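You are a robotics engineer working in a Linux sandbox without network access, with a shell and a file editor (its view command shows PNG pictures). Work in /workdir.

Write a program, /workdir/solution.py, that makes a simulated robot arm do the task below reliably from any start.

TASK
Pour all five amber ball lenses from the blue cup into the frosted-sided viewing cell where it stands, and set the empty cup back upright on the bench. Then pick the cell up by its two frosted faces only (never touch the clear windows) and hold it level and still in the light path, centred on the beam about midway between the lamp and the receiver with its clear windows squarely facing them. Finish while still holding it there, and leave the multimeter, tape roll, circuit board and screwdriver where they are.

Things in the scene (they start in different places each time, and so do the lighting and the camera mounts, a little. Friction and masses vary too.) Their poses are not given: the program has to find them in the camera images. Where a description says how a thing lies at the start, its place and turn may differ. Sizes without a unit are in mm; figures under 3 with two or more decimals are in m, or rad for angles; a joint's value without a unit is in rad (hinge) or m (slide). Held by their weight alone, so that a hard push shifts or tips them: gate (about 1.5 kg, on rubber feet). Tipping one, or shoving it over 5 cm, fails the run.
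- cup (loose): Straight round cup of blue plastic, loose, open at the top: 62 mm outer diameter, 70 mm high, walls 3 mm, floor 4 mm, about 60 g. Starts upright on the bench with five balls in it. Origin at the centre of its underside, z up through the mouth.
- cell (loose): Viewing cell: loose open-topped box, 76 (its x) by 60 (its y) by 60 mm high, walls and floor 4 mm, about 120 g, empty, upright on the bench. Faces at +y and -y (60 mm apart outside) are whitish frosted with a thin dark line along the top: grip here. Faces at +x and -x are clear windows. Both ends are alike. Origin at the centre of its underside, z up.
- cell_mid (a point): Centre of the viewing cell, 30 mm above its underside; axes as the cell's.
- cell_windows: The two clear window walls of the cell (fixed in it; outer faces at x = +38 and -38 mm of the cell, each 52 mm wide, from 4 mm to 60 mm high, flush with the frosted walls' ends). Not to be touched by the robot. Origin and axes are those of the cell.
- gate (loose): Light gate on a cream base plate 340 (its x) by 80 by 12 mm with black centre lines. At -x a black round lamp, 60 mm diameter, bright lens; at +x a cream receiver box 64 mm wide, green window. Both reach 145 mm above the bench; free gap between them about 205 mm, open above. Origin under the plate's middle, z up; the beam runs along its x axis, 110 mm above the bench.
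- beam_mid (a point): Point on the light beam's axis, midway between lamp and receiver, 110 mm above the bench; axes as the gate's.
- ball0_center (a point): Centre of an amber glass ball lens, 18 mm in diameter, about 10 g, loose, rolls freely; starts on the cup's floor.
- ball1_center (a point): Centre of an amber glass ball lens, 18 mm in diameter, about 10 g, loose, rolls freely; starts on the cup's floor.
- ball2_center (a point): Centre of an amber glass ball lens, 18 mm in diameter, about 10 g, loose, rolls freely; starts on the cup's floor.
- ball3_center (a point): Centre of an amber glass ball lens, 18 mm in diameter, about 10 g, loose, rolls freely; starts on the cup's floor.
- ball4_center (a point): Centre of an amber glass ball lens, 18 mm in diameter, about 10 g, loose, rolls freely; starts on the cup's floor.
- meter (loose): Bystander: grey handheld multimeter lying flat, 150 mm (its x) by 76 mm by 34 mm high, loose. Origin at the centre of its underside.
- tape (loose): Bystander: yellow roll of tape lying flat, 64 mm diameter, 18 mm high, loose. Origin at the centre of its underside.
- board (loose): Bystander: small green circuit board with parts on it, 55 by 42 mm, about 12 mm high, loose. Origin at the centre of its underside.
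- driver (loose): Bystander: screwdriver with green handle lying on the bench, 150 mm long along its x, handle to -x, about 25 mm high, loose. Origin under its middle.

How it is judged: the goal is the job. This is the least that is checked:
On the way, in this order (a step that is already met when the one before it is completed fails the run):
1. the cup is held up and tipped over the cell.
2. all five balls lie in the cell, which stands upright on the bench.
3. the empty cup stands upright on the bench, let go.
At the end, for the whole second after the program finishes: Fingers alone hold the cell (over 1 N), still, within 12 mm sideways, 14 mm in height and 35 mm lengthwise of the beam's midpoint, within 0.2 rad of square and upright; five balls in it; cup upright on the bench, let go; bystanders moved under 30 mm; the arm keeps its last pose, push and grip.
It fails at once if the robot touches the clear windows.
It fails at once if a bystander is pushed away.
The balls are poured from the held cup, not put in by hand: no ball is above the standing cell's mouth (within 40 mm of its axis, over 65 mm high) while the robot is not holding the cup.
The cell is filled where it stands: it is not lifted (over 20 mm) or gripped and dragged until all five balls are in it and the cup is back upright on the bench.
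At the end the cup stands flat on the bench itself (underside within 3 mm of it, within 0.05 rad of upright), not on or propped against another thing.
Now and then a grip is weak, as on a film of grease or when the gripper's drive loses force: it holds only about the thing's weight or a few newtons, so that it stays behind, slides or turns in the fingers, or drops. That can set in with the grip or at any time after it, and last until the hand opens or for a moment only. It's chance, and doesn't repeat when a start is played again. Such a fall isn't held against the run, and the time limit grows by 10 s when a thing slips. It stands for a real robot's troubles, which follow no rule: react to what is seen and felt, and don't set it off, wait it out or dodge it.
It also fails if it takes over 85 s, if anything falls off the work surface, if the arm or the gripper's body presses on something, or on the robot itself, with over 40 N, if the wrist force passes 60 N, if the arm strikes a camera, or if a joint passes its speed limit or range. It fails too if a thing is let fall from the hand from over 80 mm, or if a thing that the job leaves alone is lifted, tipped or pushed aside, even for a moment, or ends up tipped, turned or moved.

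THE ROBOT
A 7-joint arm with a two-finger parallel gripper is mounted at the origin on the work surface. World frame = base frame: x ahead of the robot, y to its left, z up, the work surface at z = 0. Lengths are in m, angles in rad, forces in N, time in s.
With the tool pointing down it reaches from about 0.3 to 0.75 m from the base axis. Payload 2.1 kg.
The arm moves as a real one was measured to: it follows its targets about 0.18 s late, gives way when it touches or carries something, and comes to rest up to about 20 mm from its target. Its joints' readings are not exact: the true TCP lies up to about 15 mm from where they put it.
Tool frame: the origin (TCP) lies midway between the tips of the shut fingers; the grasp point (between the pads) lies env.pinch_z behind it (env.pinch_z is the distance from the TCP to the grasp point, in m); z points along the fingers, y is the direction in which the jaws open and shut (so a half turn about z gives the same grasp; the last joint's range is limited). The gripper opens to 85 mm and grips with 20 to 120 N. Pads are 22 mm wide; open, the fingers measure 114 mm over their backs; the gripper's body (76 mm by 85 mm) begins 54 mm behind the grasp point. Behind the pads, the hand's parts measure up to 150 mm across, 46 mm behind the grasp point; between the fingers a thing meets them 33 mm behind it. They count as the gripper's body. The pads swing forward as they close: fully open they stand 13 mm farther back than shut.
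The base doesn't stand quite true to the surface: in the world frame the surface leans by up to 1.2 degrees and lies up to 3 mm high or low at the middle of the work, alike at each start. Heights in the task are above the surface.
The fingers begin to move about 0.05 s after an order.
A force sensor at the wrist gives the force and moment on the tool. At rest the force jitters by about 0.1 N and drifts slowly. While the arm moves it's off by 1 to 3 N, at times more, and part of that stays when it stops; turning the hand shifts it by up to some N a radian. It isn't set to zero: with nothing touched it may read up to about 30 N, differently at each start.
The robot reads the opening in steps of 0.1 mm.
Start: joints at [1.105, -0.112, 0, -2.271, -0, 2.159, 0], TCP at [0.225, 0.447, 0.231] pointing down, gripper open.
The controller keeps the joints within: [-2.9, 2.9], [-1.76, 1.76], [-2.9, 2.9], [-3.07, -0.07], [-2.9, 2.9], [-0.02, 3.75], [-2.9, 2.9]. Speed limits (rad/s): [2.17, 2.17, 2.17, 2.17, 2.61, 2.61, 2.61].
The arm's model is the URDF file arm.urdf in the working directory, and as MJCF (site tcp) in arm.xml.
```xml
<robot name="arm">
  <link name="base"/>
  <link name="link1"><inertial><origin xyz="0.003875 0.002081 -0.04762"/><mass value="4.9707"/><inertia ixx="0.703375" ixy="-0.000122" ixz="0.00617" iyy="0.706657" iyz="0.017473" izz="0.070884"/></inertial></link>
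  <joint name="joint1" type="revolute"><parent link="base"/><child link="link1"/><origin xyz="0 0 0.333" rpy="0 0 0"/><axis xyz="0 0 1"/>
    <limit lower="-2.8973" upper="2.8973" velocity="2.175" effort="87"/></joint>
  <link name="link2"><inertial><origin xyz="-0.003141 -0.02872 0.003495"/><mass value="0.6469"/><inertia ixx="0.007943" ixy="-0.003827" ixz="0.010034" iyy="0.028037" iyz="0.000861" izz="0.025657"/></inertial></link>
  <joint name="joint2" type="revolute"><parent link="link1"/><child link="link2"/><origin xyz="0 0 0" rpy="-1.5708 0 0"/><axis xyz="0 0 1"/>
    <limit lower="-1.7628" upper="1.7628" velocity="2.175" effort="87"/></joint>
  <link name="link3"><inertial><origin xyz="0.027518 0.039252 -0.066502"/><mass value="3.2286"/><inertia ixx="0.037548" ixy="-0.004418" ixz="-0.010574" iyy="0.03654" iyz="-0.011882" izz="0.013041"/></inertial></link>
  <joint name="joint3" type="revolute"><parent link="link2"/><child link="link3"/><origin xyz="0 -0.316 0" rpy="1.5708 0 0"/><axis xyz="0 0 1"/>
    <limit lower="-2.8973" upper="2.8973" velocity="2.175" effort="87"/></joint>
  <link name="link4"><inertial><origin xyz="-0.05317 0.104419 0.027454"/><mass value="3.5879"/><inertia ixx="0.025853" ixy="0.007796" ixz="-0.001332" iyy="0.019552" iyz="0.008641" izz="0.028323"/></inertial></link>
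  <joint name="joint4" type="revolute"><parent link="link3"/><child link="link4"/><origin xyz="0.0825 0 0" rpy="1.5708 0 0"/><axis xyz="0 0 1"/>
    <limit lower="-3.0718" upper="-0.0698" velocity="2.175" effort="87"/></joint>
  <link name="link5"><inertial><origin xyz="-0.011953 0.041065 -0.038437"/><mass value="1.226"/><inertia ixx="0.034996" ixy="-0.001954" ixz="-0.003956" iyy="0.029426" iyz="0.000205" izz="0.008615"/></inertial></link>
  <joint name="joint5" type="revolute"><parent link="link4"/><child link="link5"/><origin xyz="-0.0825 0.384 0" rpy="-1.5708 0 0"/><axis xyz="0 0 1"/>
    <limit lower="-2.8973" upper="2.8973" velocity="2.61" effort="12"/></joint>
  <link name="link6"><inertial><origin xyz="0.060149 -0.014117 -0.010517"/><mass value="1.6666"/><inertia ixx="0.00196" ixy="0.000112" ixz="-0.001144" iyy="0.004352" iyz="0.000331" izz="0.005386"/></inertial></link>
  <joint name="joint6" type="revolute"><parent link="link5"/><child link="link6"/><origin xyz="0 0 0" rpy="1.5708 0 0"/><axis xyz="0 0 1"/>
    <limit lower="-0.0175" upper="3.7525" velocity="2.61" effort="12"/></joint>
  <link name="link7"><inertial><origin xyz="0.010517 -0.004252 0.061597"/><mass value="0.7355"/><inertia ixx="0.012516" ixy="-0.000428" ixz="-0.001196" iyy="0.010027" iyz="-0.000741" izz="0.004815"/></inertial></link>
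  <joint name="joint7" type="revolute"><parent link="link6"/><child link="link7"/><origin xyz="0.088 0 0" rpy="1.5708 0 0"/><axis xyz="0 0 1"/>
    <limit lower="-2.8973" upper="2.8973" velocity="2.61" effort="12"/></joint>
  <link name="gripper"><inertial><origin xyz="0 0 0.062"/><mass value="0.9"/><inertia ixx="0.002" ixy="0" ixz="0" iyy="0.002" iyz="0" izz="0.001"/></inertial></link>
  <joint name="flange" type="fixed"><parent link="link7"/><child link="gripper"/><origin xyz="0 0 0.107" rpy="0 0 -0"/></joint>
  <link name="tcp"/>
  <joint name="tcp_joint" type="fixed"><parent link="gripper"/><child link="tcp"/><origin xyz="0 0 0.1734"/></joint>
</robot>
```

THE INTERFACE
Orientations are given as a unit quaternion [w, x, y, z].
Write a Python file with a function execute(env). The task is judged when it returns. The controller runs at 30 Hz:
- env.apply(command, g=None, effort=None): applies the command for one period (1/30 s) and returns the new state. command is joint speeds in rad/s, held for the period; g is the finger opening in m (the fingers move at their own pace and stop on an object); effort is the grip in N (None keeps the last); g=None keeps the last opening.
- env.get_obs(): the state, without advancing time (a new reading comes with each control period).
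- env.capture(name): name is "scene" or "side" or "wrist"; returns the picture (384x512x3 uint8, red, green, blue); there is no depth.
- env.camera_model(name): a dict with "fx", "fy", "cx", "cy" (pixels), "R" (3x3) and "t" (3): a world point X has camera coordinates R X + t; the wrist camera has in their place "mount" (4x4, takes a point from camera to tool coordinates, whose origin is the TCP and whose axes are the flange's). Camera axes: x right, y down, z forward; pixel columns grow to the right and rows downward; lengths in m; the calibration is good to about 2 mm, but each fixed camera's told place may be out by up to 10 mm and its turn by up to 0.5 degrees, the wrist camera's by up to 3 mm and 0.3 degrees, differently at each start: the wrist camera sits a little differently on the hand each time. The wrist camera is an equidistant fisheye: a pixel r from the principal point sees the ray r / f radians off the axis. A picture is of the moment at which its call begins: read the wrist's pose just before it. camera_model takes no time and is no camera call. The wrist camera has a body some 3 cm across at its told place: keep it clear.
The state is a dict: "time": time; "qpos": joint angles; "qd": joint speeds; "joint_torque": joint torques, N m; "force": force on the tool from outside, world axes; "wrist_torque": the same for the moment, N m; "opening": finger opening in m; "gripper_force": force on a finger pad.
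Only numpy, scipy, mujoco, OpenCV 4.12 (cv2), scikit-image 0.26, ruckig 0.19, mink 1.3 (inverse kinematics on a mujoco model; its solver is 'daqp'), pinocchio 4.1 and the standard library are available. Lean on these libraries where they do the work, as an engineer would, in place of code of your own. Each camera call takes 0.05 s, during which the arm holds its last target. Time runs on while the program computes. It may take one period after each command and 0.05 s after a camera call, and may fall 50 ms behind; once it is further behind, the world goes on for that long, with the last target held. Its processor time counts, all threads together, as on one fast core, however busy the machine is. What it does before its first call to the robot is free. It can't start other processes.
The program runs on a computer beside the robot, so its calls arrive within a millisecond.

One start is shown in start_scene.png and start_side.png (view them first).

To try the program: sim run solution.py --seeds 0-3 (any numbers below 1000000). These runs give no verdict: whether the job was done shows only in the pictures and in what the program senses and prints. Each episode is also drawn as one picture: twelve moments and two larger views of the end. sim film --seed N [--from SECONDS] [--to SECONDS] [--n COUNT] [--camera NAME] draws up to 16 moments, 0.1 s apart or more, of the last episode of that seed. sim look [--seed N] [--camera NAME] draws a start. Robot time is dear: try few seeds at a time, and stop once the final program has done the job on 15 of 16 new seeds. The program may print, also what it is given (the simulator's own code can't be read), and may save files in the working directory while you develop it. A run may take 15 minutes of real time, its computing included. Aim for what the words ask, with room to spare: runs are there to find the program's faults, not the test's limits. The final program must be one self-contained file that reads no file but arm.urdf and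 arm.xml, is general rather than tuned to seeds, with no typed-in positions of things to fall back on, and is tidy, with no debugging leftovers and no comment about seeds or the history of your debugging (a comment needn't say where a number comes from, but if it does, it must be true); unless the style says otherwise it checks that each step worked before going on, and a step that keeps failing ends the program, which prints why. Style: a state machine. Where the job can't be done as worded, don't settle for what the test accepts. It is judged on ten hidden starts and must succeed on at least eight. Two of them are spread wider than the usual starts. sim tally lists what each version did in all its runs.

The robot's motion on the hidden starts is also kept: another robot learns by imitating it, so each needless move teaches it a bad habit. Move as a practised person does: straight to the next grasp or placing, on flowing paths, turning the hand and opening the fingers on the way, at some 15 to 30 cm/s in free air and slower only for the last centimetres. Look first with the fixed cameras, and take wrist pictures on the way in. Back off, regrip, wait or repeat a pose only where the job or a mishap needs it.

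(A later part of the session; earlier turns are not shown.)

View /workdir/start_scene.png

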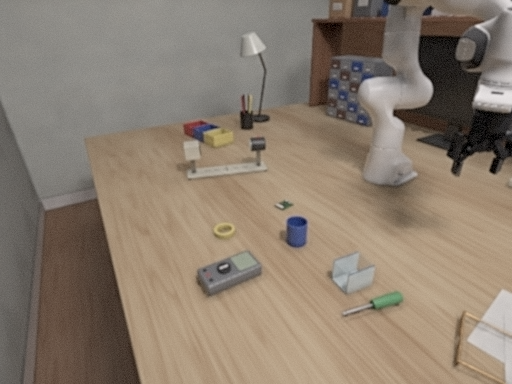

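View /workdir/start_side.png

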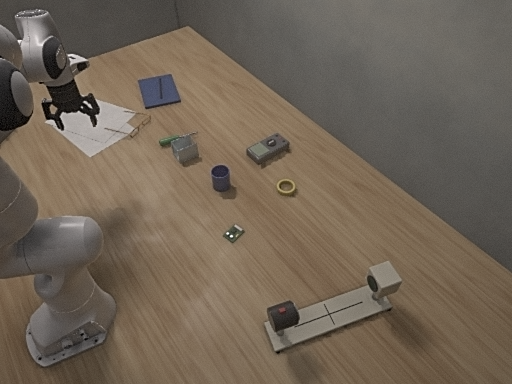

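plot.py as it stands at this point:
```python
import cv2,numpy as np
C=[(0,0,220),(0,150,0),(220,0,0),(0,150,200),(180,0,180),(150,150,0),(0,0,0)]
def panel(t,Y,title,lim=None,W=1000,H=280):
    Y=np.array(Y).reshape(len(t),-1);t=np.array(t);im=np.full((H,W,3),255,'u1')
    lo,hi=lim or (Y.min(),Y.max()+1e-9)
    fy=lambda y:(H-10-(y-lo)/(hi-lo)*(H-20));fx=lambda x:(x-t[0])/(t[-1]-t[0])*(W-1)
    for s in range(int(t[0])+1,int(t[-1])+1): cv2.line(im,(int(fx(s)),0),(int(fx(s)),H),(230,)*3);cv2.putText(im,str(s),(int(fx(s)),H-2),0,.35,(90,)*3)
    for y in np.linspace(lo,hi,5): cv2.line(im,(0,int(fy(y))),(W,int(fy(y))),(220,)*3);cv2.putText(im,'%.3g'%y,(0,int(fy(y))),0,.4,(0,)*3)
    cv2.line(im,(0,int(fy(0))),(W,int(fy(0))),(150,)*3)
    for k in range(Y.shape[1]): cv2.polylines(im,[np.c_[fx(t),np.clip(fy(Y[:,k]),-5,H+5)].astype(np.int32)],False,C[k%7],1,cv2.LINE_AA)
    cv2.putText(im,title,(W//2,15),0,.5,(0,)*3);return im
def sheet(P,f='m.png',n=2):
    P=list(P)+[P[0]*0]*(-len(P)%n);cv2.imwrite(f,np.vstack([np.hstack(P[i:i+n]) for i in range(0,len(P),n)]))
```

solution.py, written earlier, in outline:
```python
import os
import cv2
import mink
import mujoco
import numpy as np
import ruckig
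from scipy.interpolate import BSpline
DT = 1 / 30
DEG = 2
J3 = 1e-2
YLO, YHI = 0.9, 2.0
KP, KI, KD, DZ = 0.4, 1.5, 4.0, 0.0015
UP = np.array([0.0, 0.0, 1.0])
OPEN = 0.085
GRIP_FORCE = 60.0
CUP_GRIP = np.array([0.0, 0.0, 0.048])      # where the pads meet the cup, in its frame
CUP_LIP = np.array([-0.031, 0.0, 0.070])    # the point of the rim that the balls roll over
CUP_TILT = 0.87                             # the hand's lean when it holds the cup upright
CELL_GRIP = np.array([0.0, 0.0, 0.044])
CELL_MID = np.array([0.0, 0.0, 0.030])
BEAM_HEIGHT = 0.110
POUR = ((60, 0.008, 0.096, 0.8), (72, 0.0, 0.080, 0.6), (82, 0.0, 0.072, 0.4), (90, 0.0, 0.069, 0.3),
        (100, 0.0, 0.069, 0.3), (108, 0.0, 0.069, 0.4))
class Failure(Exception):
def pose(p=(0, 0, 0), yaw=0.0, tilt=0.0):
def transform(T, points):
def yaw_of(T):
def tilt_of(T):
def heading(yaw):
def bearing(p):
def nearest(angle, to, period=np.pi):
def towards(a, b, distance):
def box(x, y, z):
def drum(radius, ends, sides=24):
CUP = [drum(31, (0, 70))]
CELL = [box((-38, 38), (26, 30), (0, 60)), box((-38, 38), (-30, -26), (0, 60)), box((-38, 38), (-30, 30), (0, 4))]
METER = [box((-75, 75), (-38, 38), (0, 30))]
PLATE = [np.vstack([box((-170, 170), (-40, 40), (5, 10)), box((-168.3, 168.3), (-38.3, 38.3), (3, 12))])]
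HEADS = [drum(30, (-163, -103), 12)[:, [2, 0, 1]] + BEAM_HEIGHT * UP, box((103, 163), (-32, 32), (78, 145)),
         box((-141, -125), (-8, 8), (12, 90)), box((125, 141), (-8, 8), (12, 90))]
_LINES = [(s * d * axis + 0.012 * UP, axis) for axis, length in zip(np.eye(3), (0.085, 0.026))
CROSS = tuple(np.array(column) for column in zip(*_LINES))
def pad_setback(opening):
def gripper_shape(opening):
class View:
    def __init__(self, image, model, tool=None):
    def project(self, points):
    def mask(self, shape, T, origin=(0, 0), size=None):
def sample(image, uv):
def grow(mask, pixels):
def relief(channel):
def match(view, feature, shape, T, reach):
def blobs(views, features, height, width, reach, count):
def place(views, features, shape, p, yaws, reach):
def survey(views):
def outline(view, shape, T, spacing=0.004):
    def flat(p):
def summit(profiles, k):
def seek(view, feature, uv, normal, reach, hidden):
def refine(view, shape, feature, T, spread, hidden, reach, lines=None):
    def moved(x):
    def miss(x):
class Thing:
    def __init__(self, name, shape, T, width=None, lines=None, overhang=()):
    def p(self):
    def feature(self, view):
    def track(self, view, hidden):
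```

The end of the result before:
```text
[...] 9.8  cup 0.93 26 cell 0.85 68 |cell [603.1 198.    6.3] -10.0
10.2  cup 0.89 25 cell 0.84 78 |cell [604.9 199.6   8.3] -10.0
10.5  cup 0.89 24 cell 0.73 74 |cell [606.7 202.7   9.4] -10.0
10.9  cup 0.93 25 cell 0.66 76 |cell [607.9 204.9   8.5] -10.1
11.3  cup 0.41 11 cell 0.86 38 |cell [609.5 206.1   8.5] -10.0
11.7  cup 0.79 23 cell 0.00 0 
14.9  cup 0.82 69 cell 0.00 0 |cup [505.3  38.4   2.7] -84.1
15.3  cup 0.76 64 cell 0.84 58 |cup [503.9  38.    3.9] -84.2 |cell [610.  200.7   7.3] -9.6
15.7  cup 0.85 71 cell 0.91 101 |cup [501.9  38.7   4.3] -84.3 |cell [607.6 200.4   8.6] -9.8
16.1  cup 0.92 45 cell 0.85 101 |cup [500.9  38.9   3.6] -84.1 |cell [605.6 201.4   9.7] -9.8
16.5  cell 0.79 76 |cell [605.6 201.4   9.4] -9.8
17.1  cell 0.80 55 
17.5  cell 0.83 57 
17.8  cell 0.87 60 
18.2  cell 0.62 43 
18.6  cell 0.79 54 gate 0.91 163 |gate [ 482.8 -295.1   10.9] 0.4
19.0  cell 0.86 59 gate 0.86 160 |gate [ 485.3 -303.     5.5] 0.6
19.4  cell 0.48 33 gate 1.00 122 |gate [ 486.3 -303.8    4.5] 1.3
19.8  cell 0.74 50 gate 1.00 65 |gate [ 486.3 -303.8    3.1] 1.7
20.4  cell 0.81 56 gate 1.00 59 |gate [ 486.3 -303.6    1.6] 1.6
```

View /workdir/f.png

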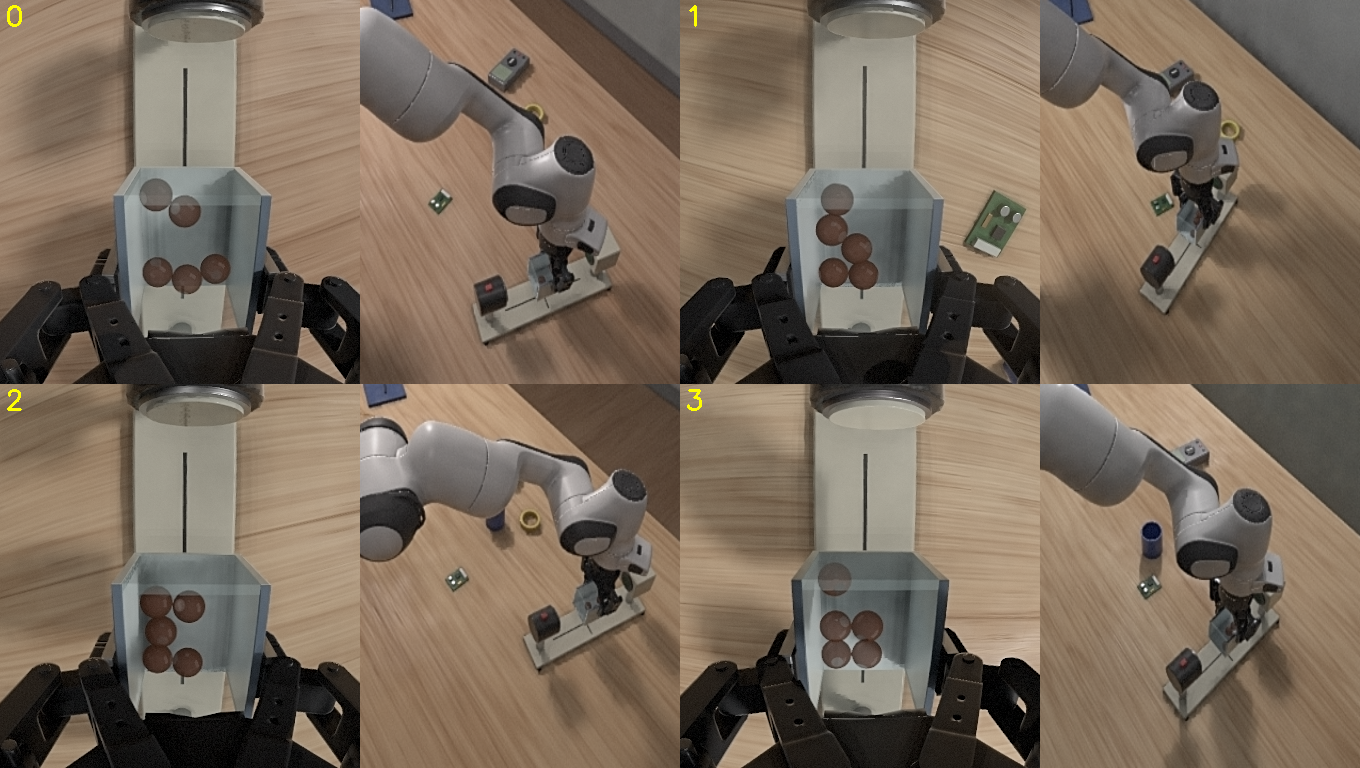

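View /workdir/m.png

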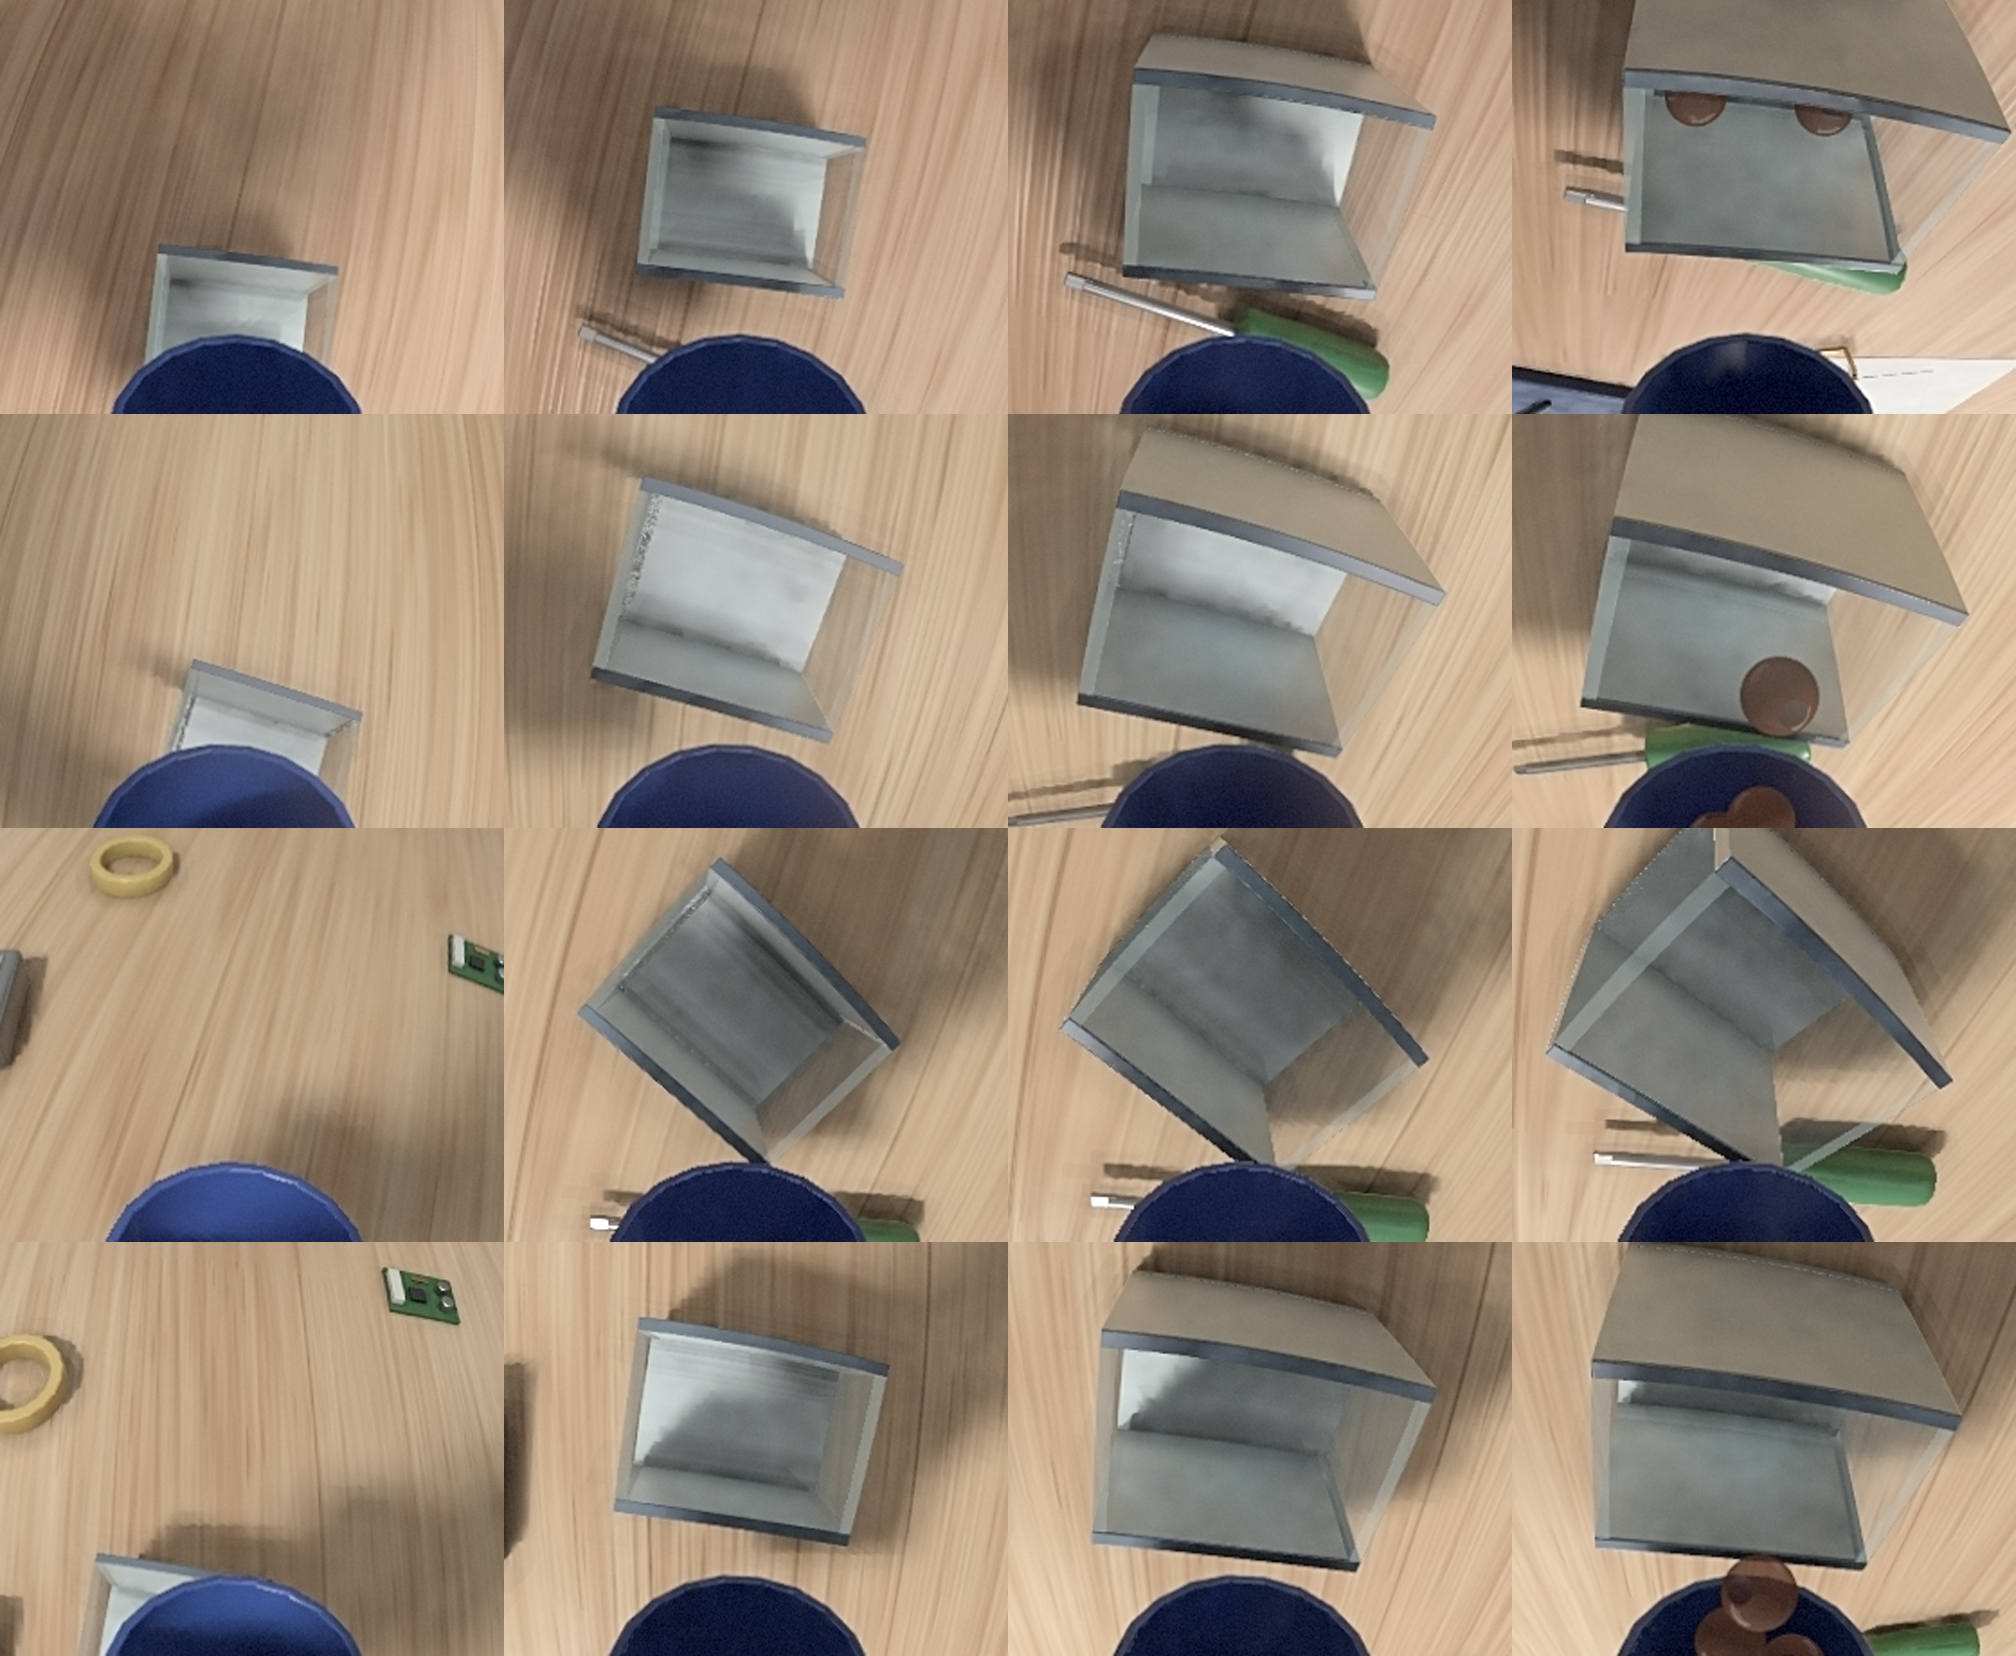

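```bash
cd /workdir; python show.py 1 2 16 | cut -c1-110 | head -14
```

View /workdir/w.png

View /workdir/m.png

```text
2.4  cup 0.88 74 |cup [630.7  87.7   1.5] -84.7
2.7  cup 0.78 58 |cup [628.9  89.3   0.8] -84.8
3.1  cup 0.63 44 |cup [626.5  89.7  -0.1] -84.7
3.5  cup 0.68 34
4.2  cup 0.34 10 |H False [ 39.3   0.  -28. ] -54.4
4.6  cup 0.41 12 |H False [ 39.3   0.  -28. ] -54.4
5.0  cup 0.39 11 |H False [ 39.3   0.  -28. ] -54.4
5.4  cup 0.36 10 |H False [ 39.3   0.  -28. ] -54.4
5.8  cup 0.00 0 cell 0.00 0 |H False [ 39.3   0.  -28. ] -54.4
6.1  cup 0.00 0 cell 0.66 38 |H False [ 39.3   0.  -28. ] -54.4 |cell [474.5 329.    8.9] -10.7
6.5  cup 0.45 13 cell 0.70 83 |H False [ 39.3   0.  -28. ] -54.4 |cell [472.5 327.8   8.5] -10.9
6.9  cup 0.41 11 cell 0.76 78 |H False [ 39.3   0.  -28. ] -54.4 |cell [472.3 326.    8.5] -10.4
7.3  cup 0.32 9 cell 0.57 54 |H False [ 39.3   0.  -28. ] -54.4 |cell [471.9 324.3   8.1] -10.6
7.7  cup 0.27 8 cell 0.66 59 |H False [ 39.3   0.  -28. ] -54.4 |cell [471.3 323.1   7.7] -10.6
```

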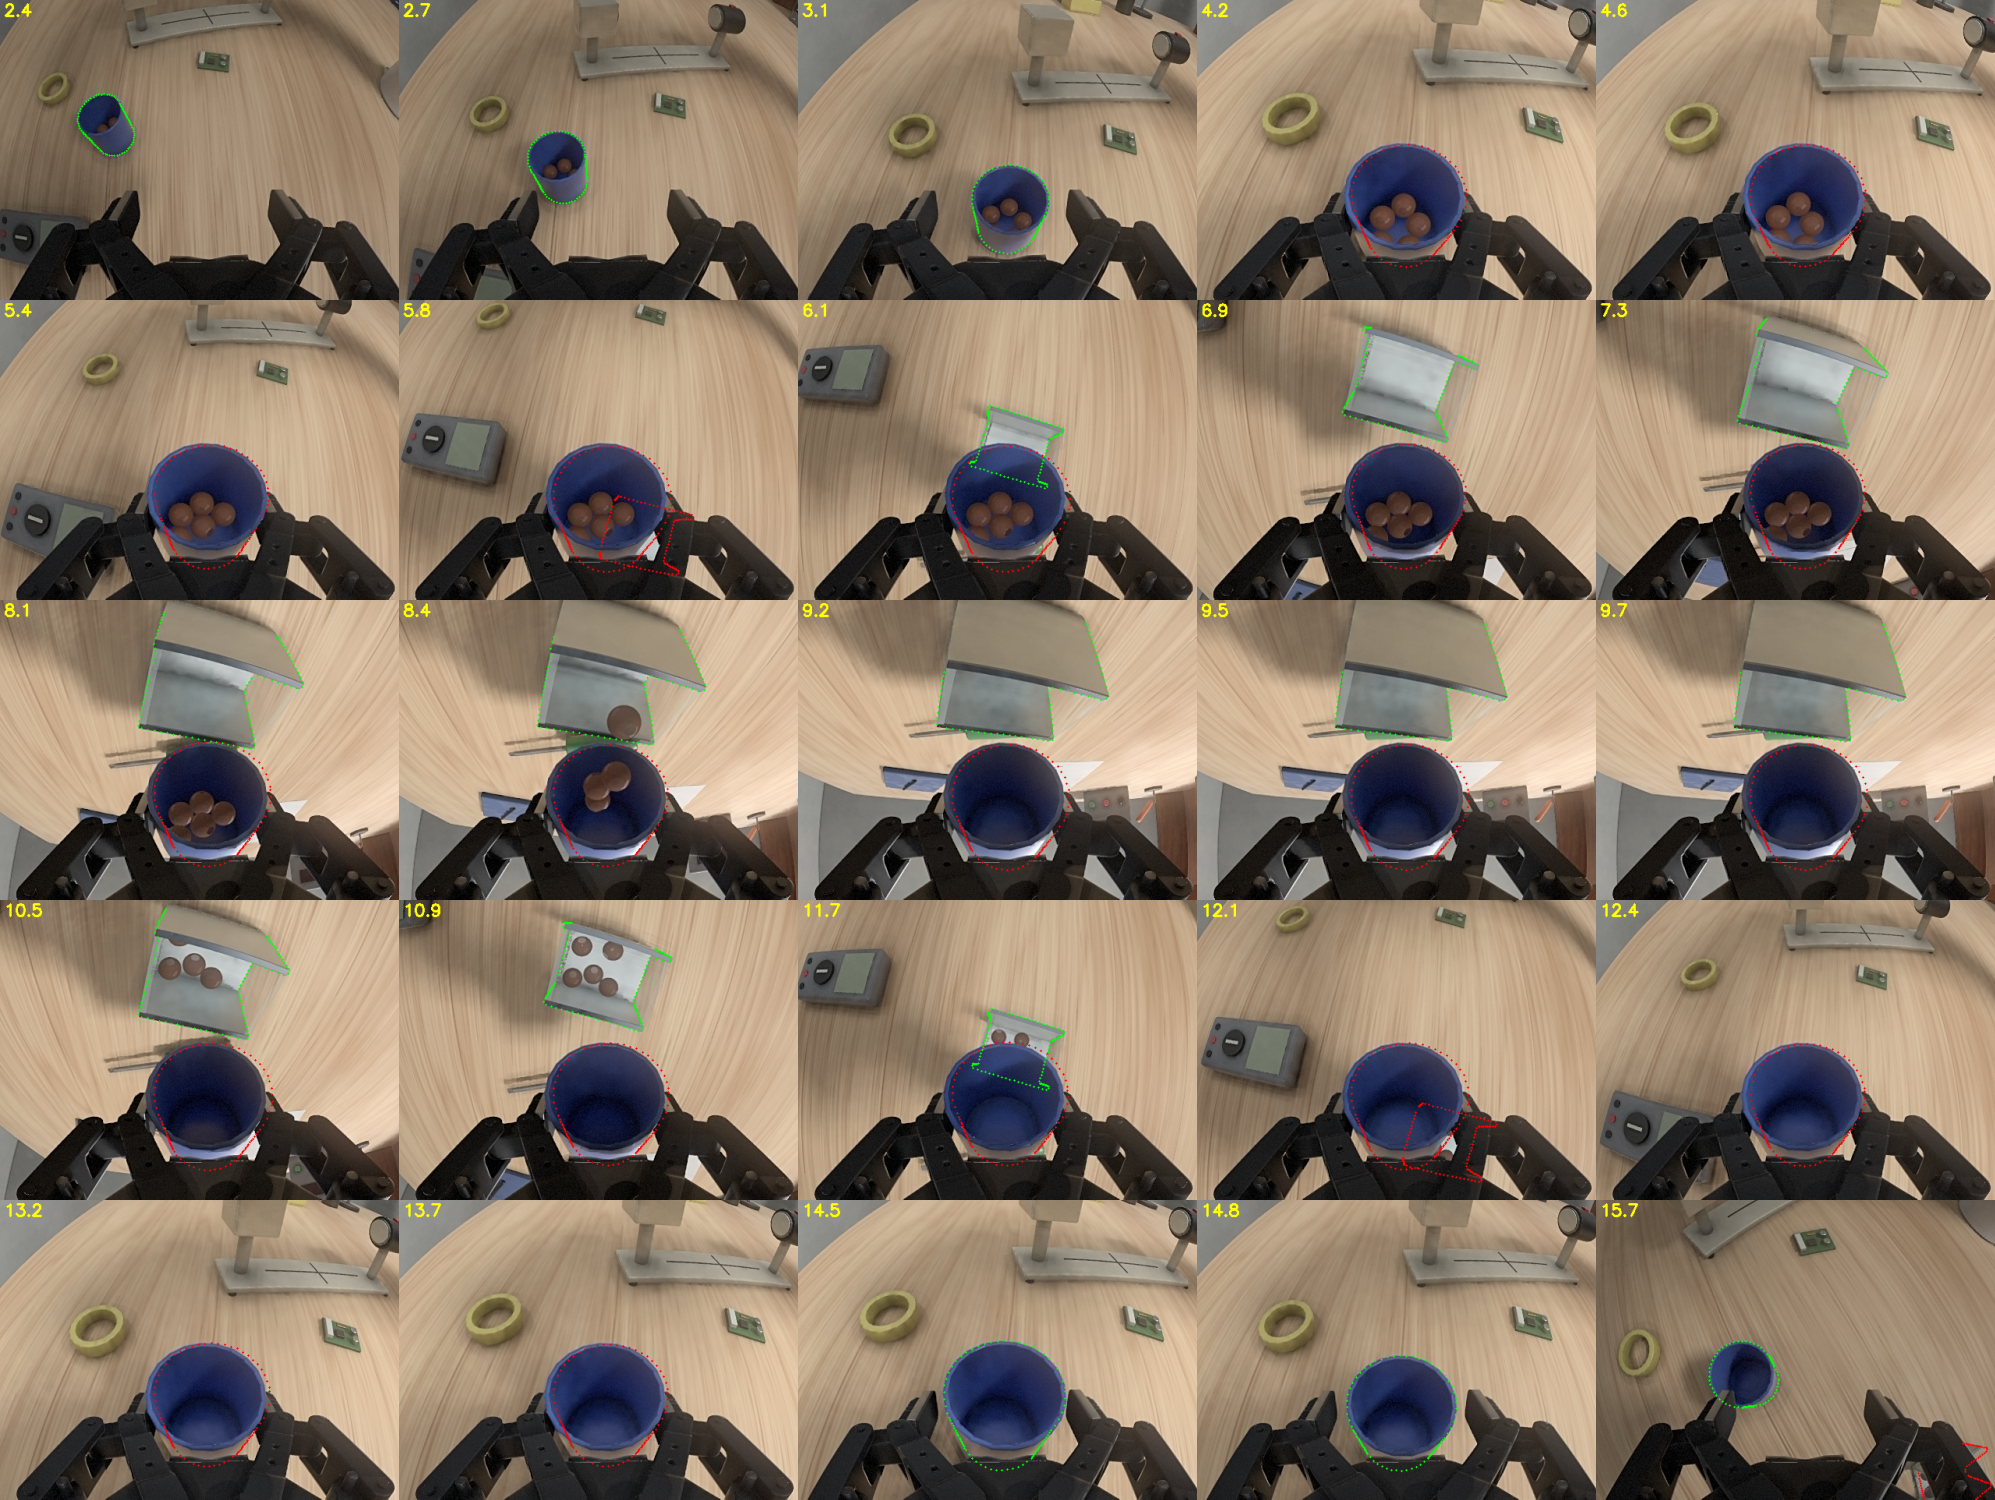

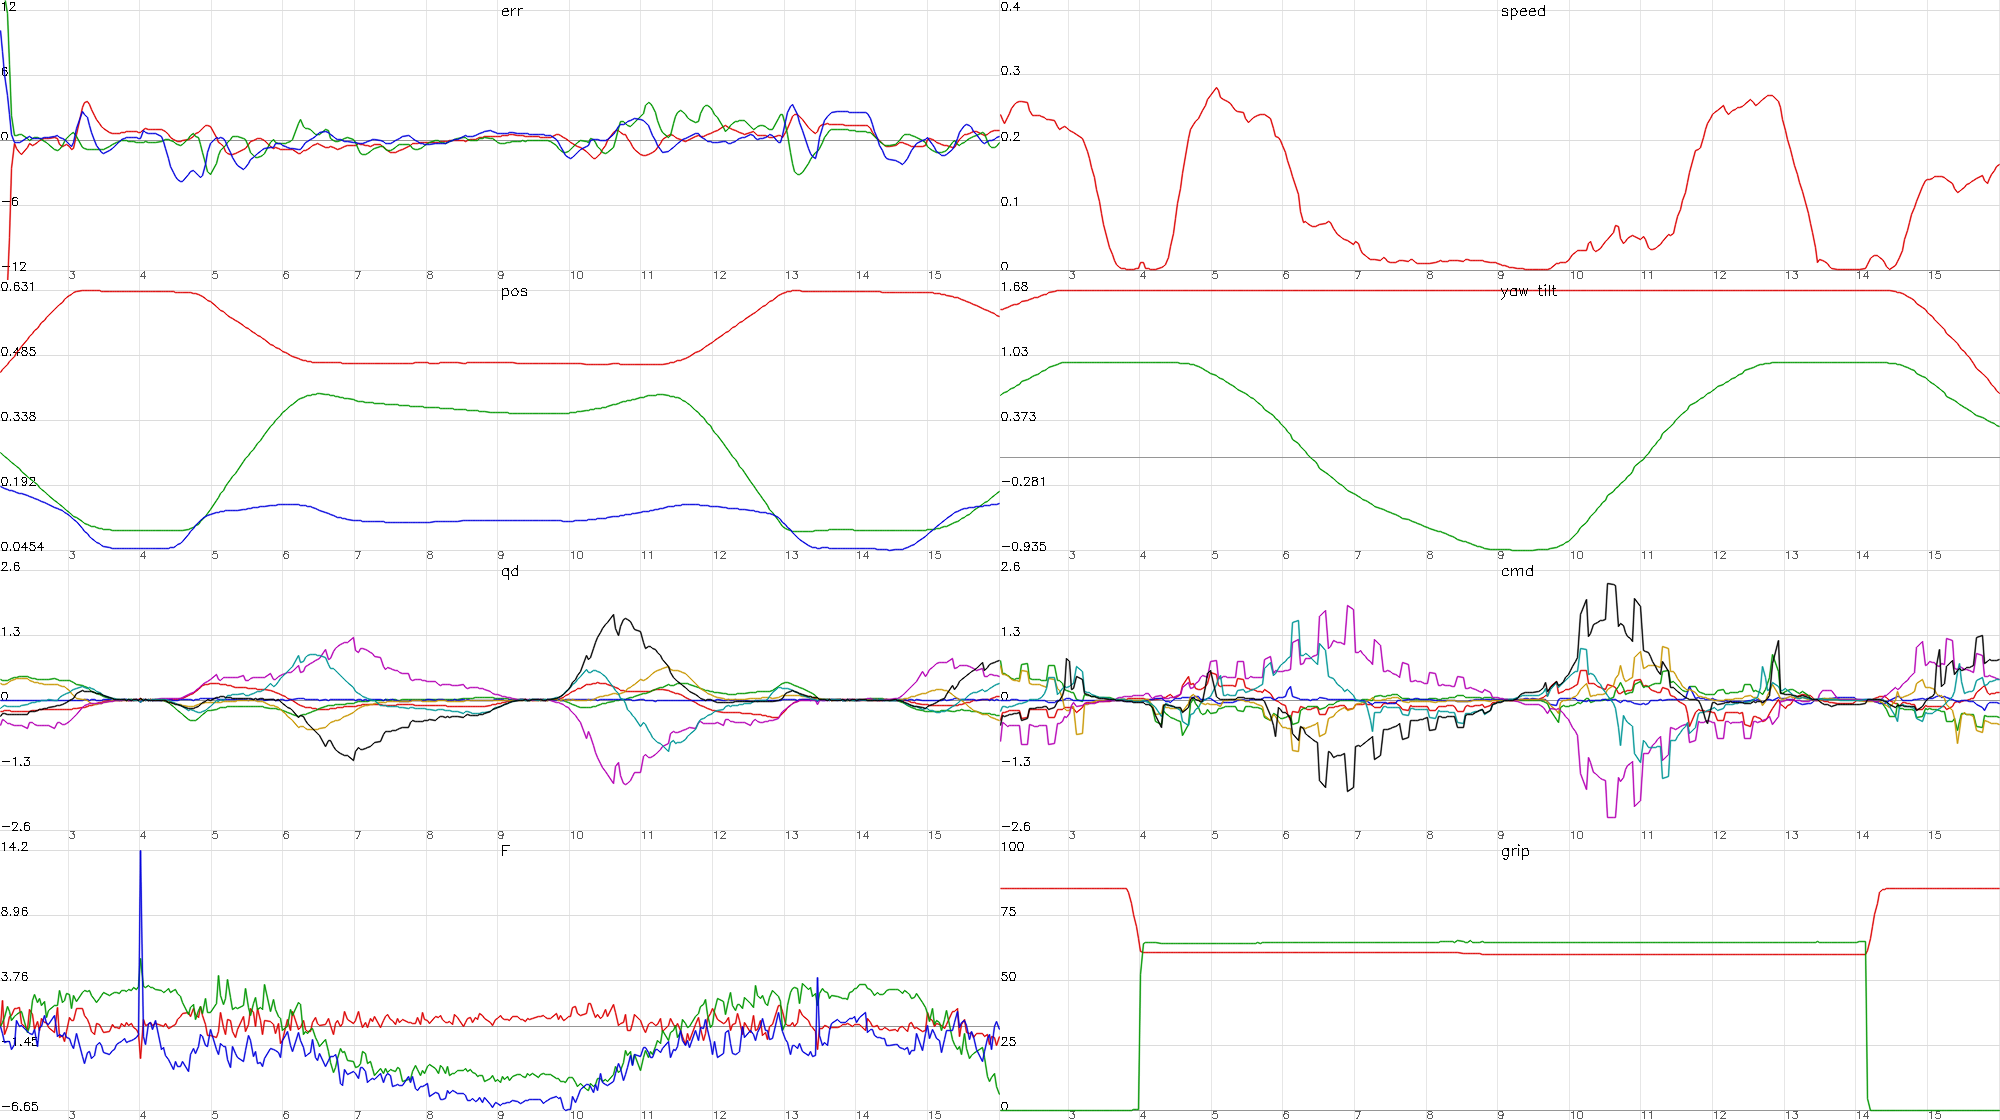

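```bash
cd /workdir; python - <<'E'
import pickle
from plot import *
import solution as S
o=[]
for s in range(4):
    W=pickle.load(open('data/run%s.pkl'%s,'rb'))['pics']
    for t in (4.6,7.5,11):
        x=min(W,key=lambda x:abs(x['o']['time']-t));v=S.View(x['im'],x['m'],x['tool']);c=np.s_[175:345,180:360]
        o+=[cv2.resize(a,None,fx=1.85,fy=1.85,interpolation=cv2.INTER_CUBIC) for a in (x['im'][c][...,::-1],cv2.applyColorMap(np.clip((v.blue[c]+.3)*160,0,255).astype('u1'),cv2.COLORMAP_TURBO))]
sheet(o,'m.png',6)
E
```

View /workdir/m.png

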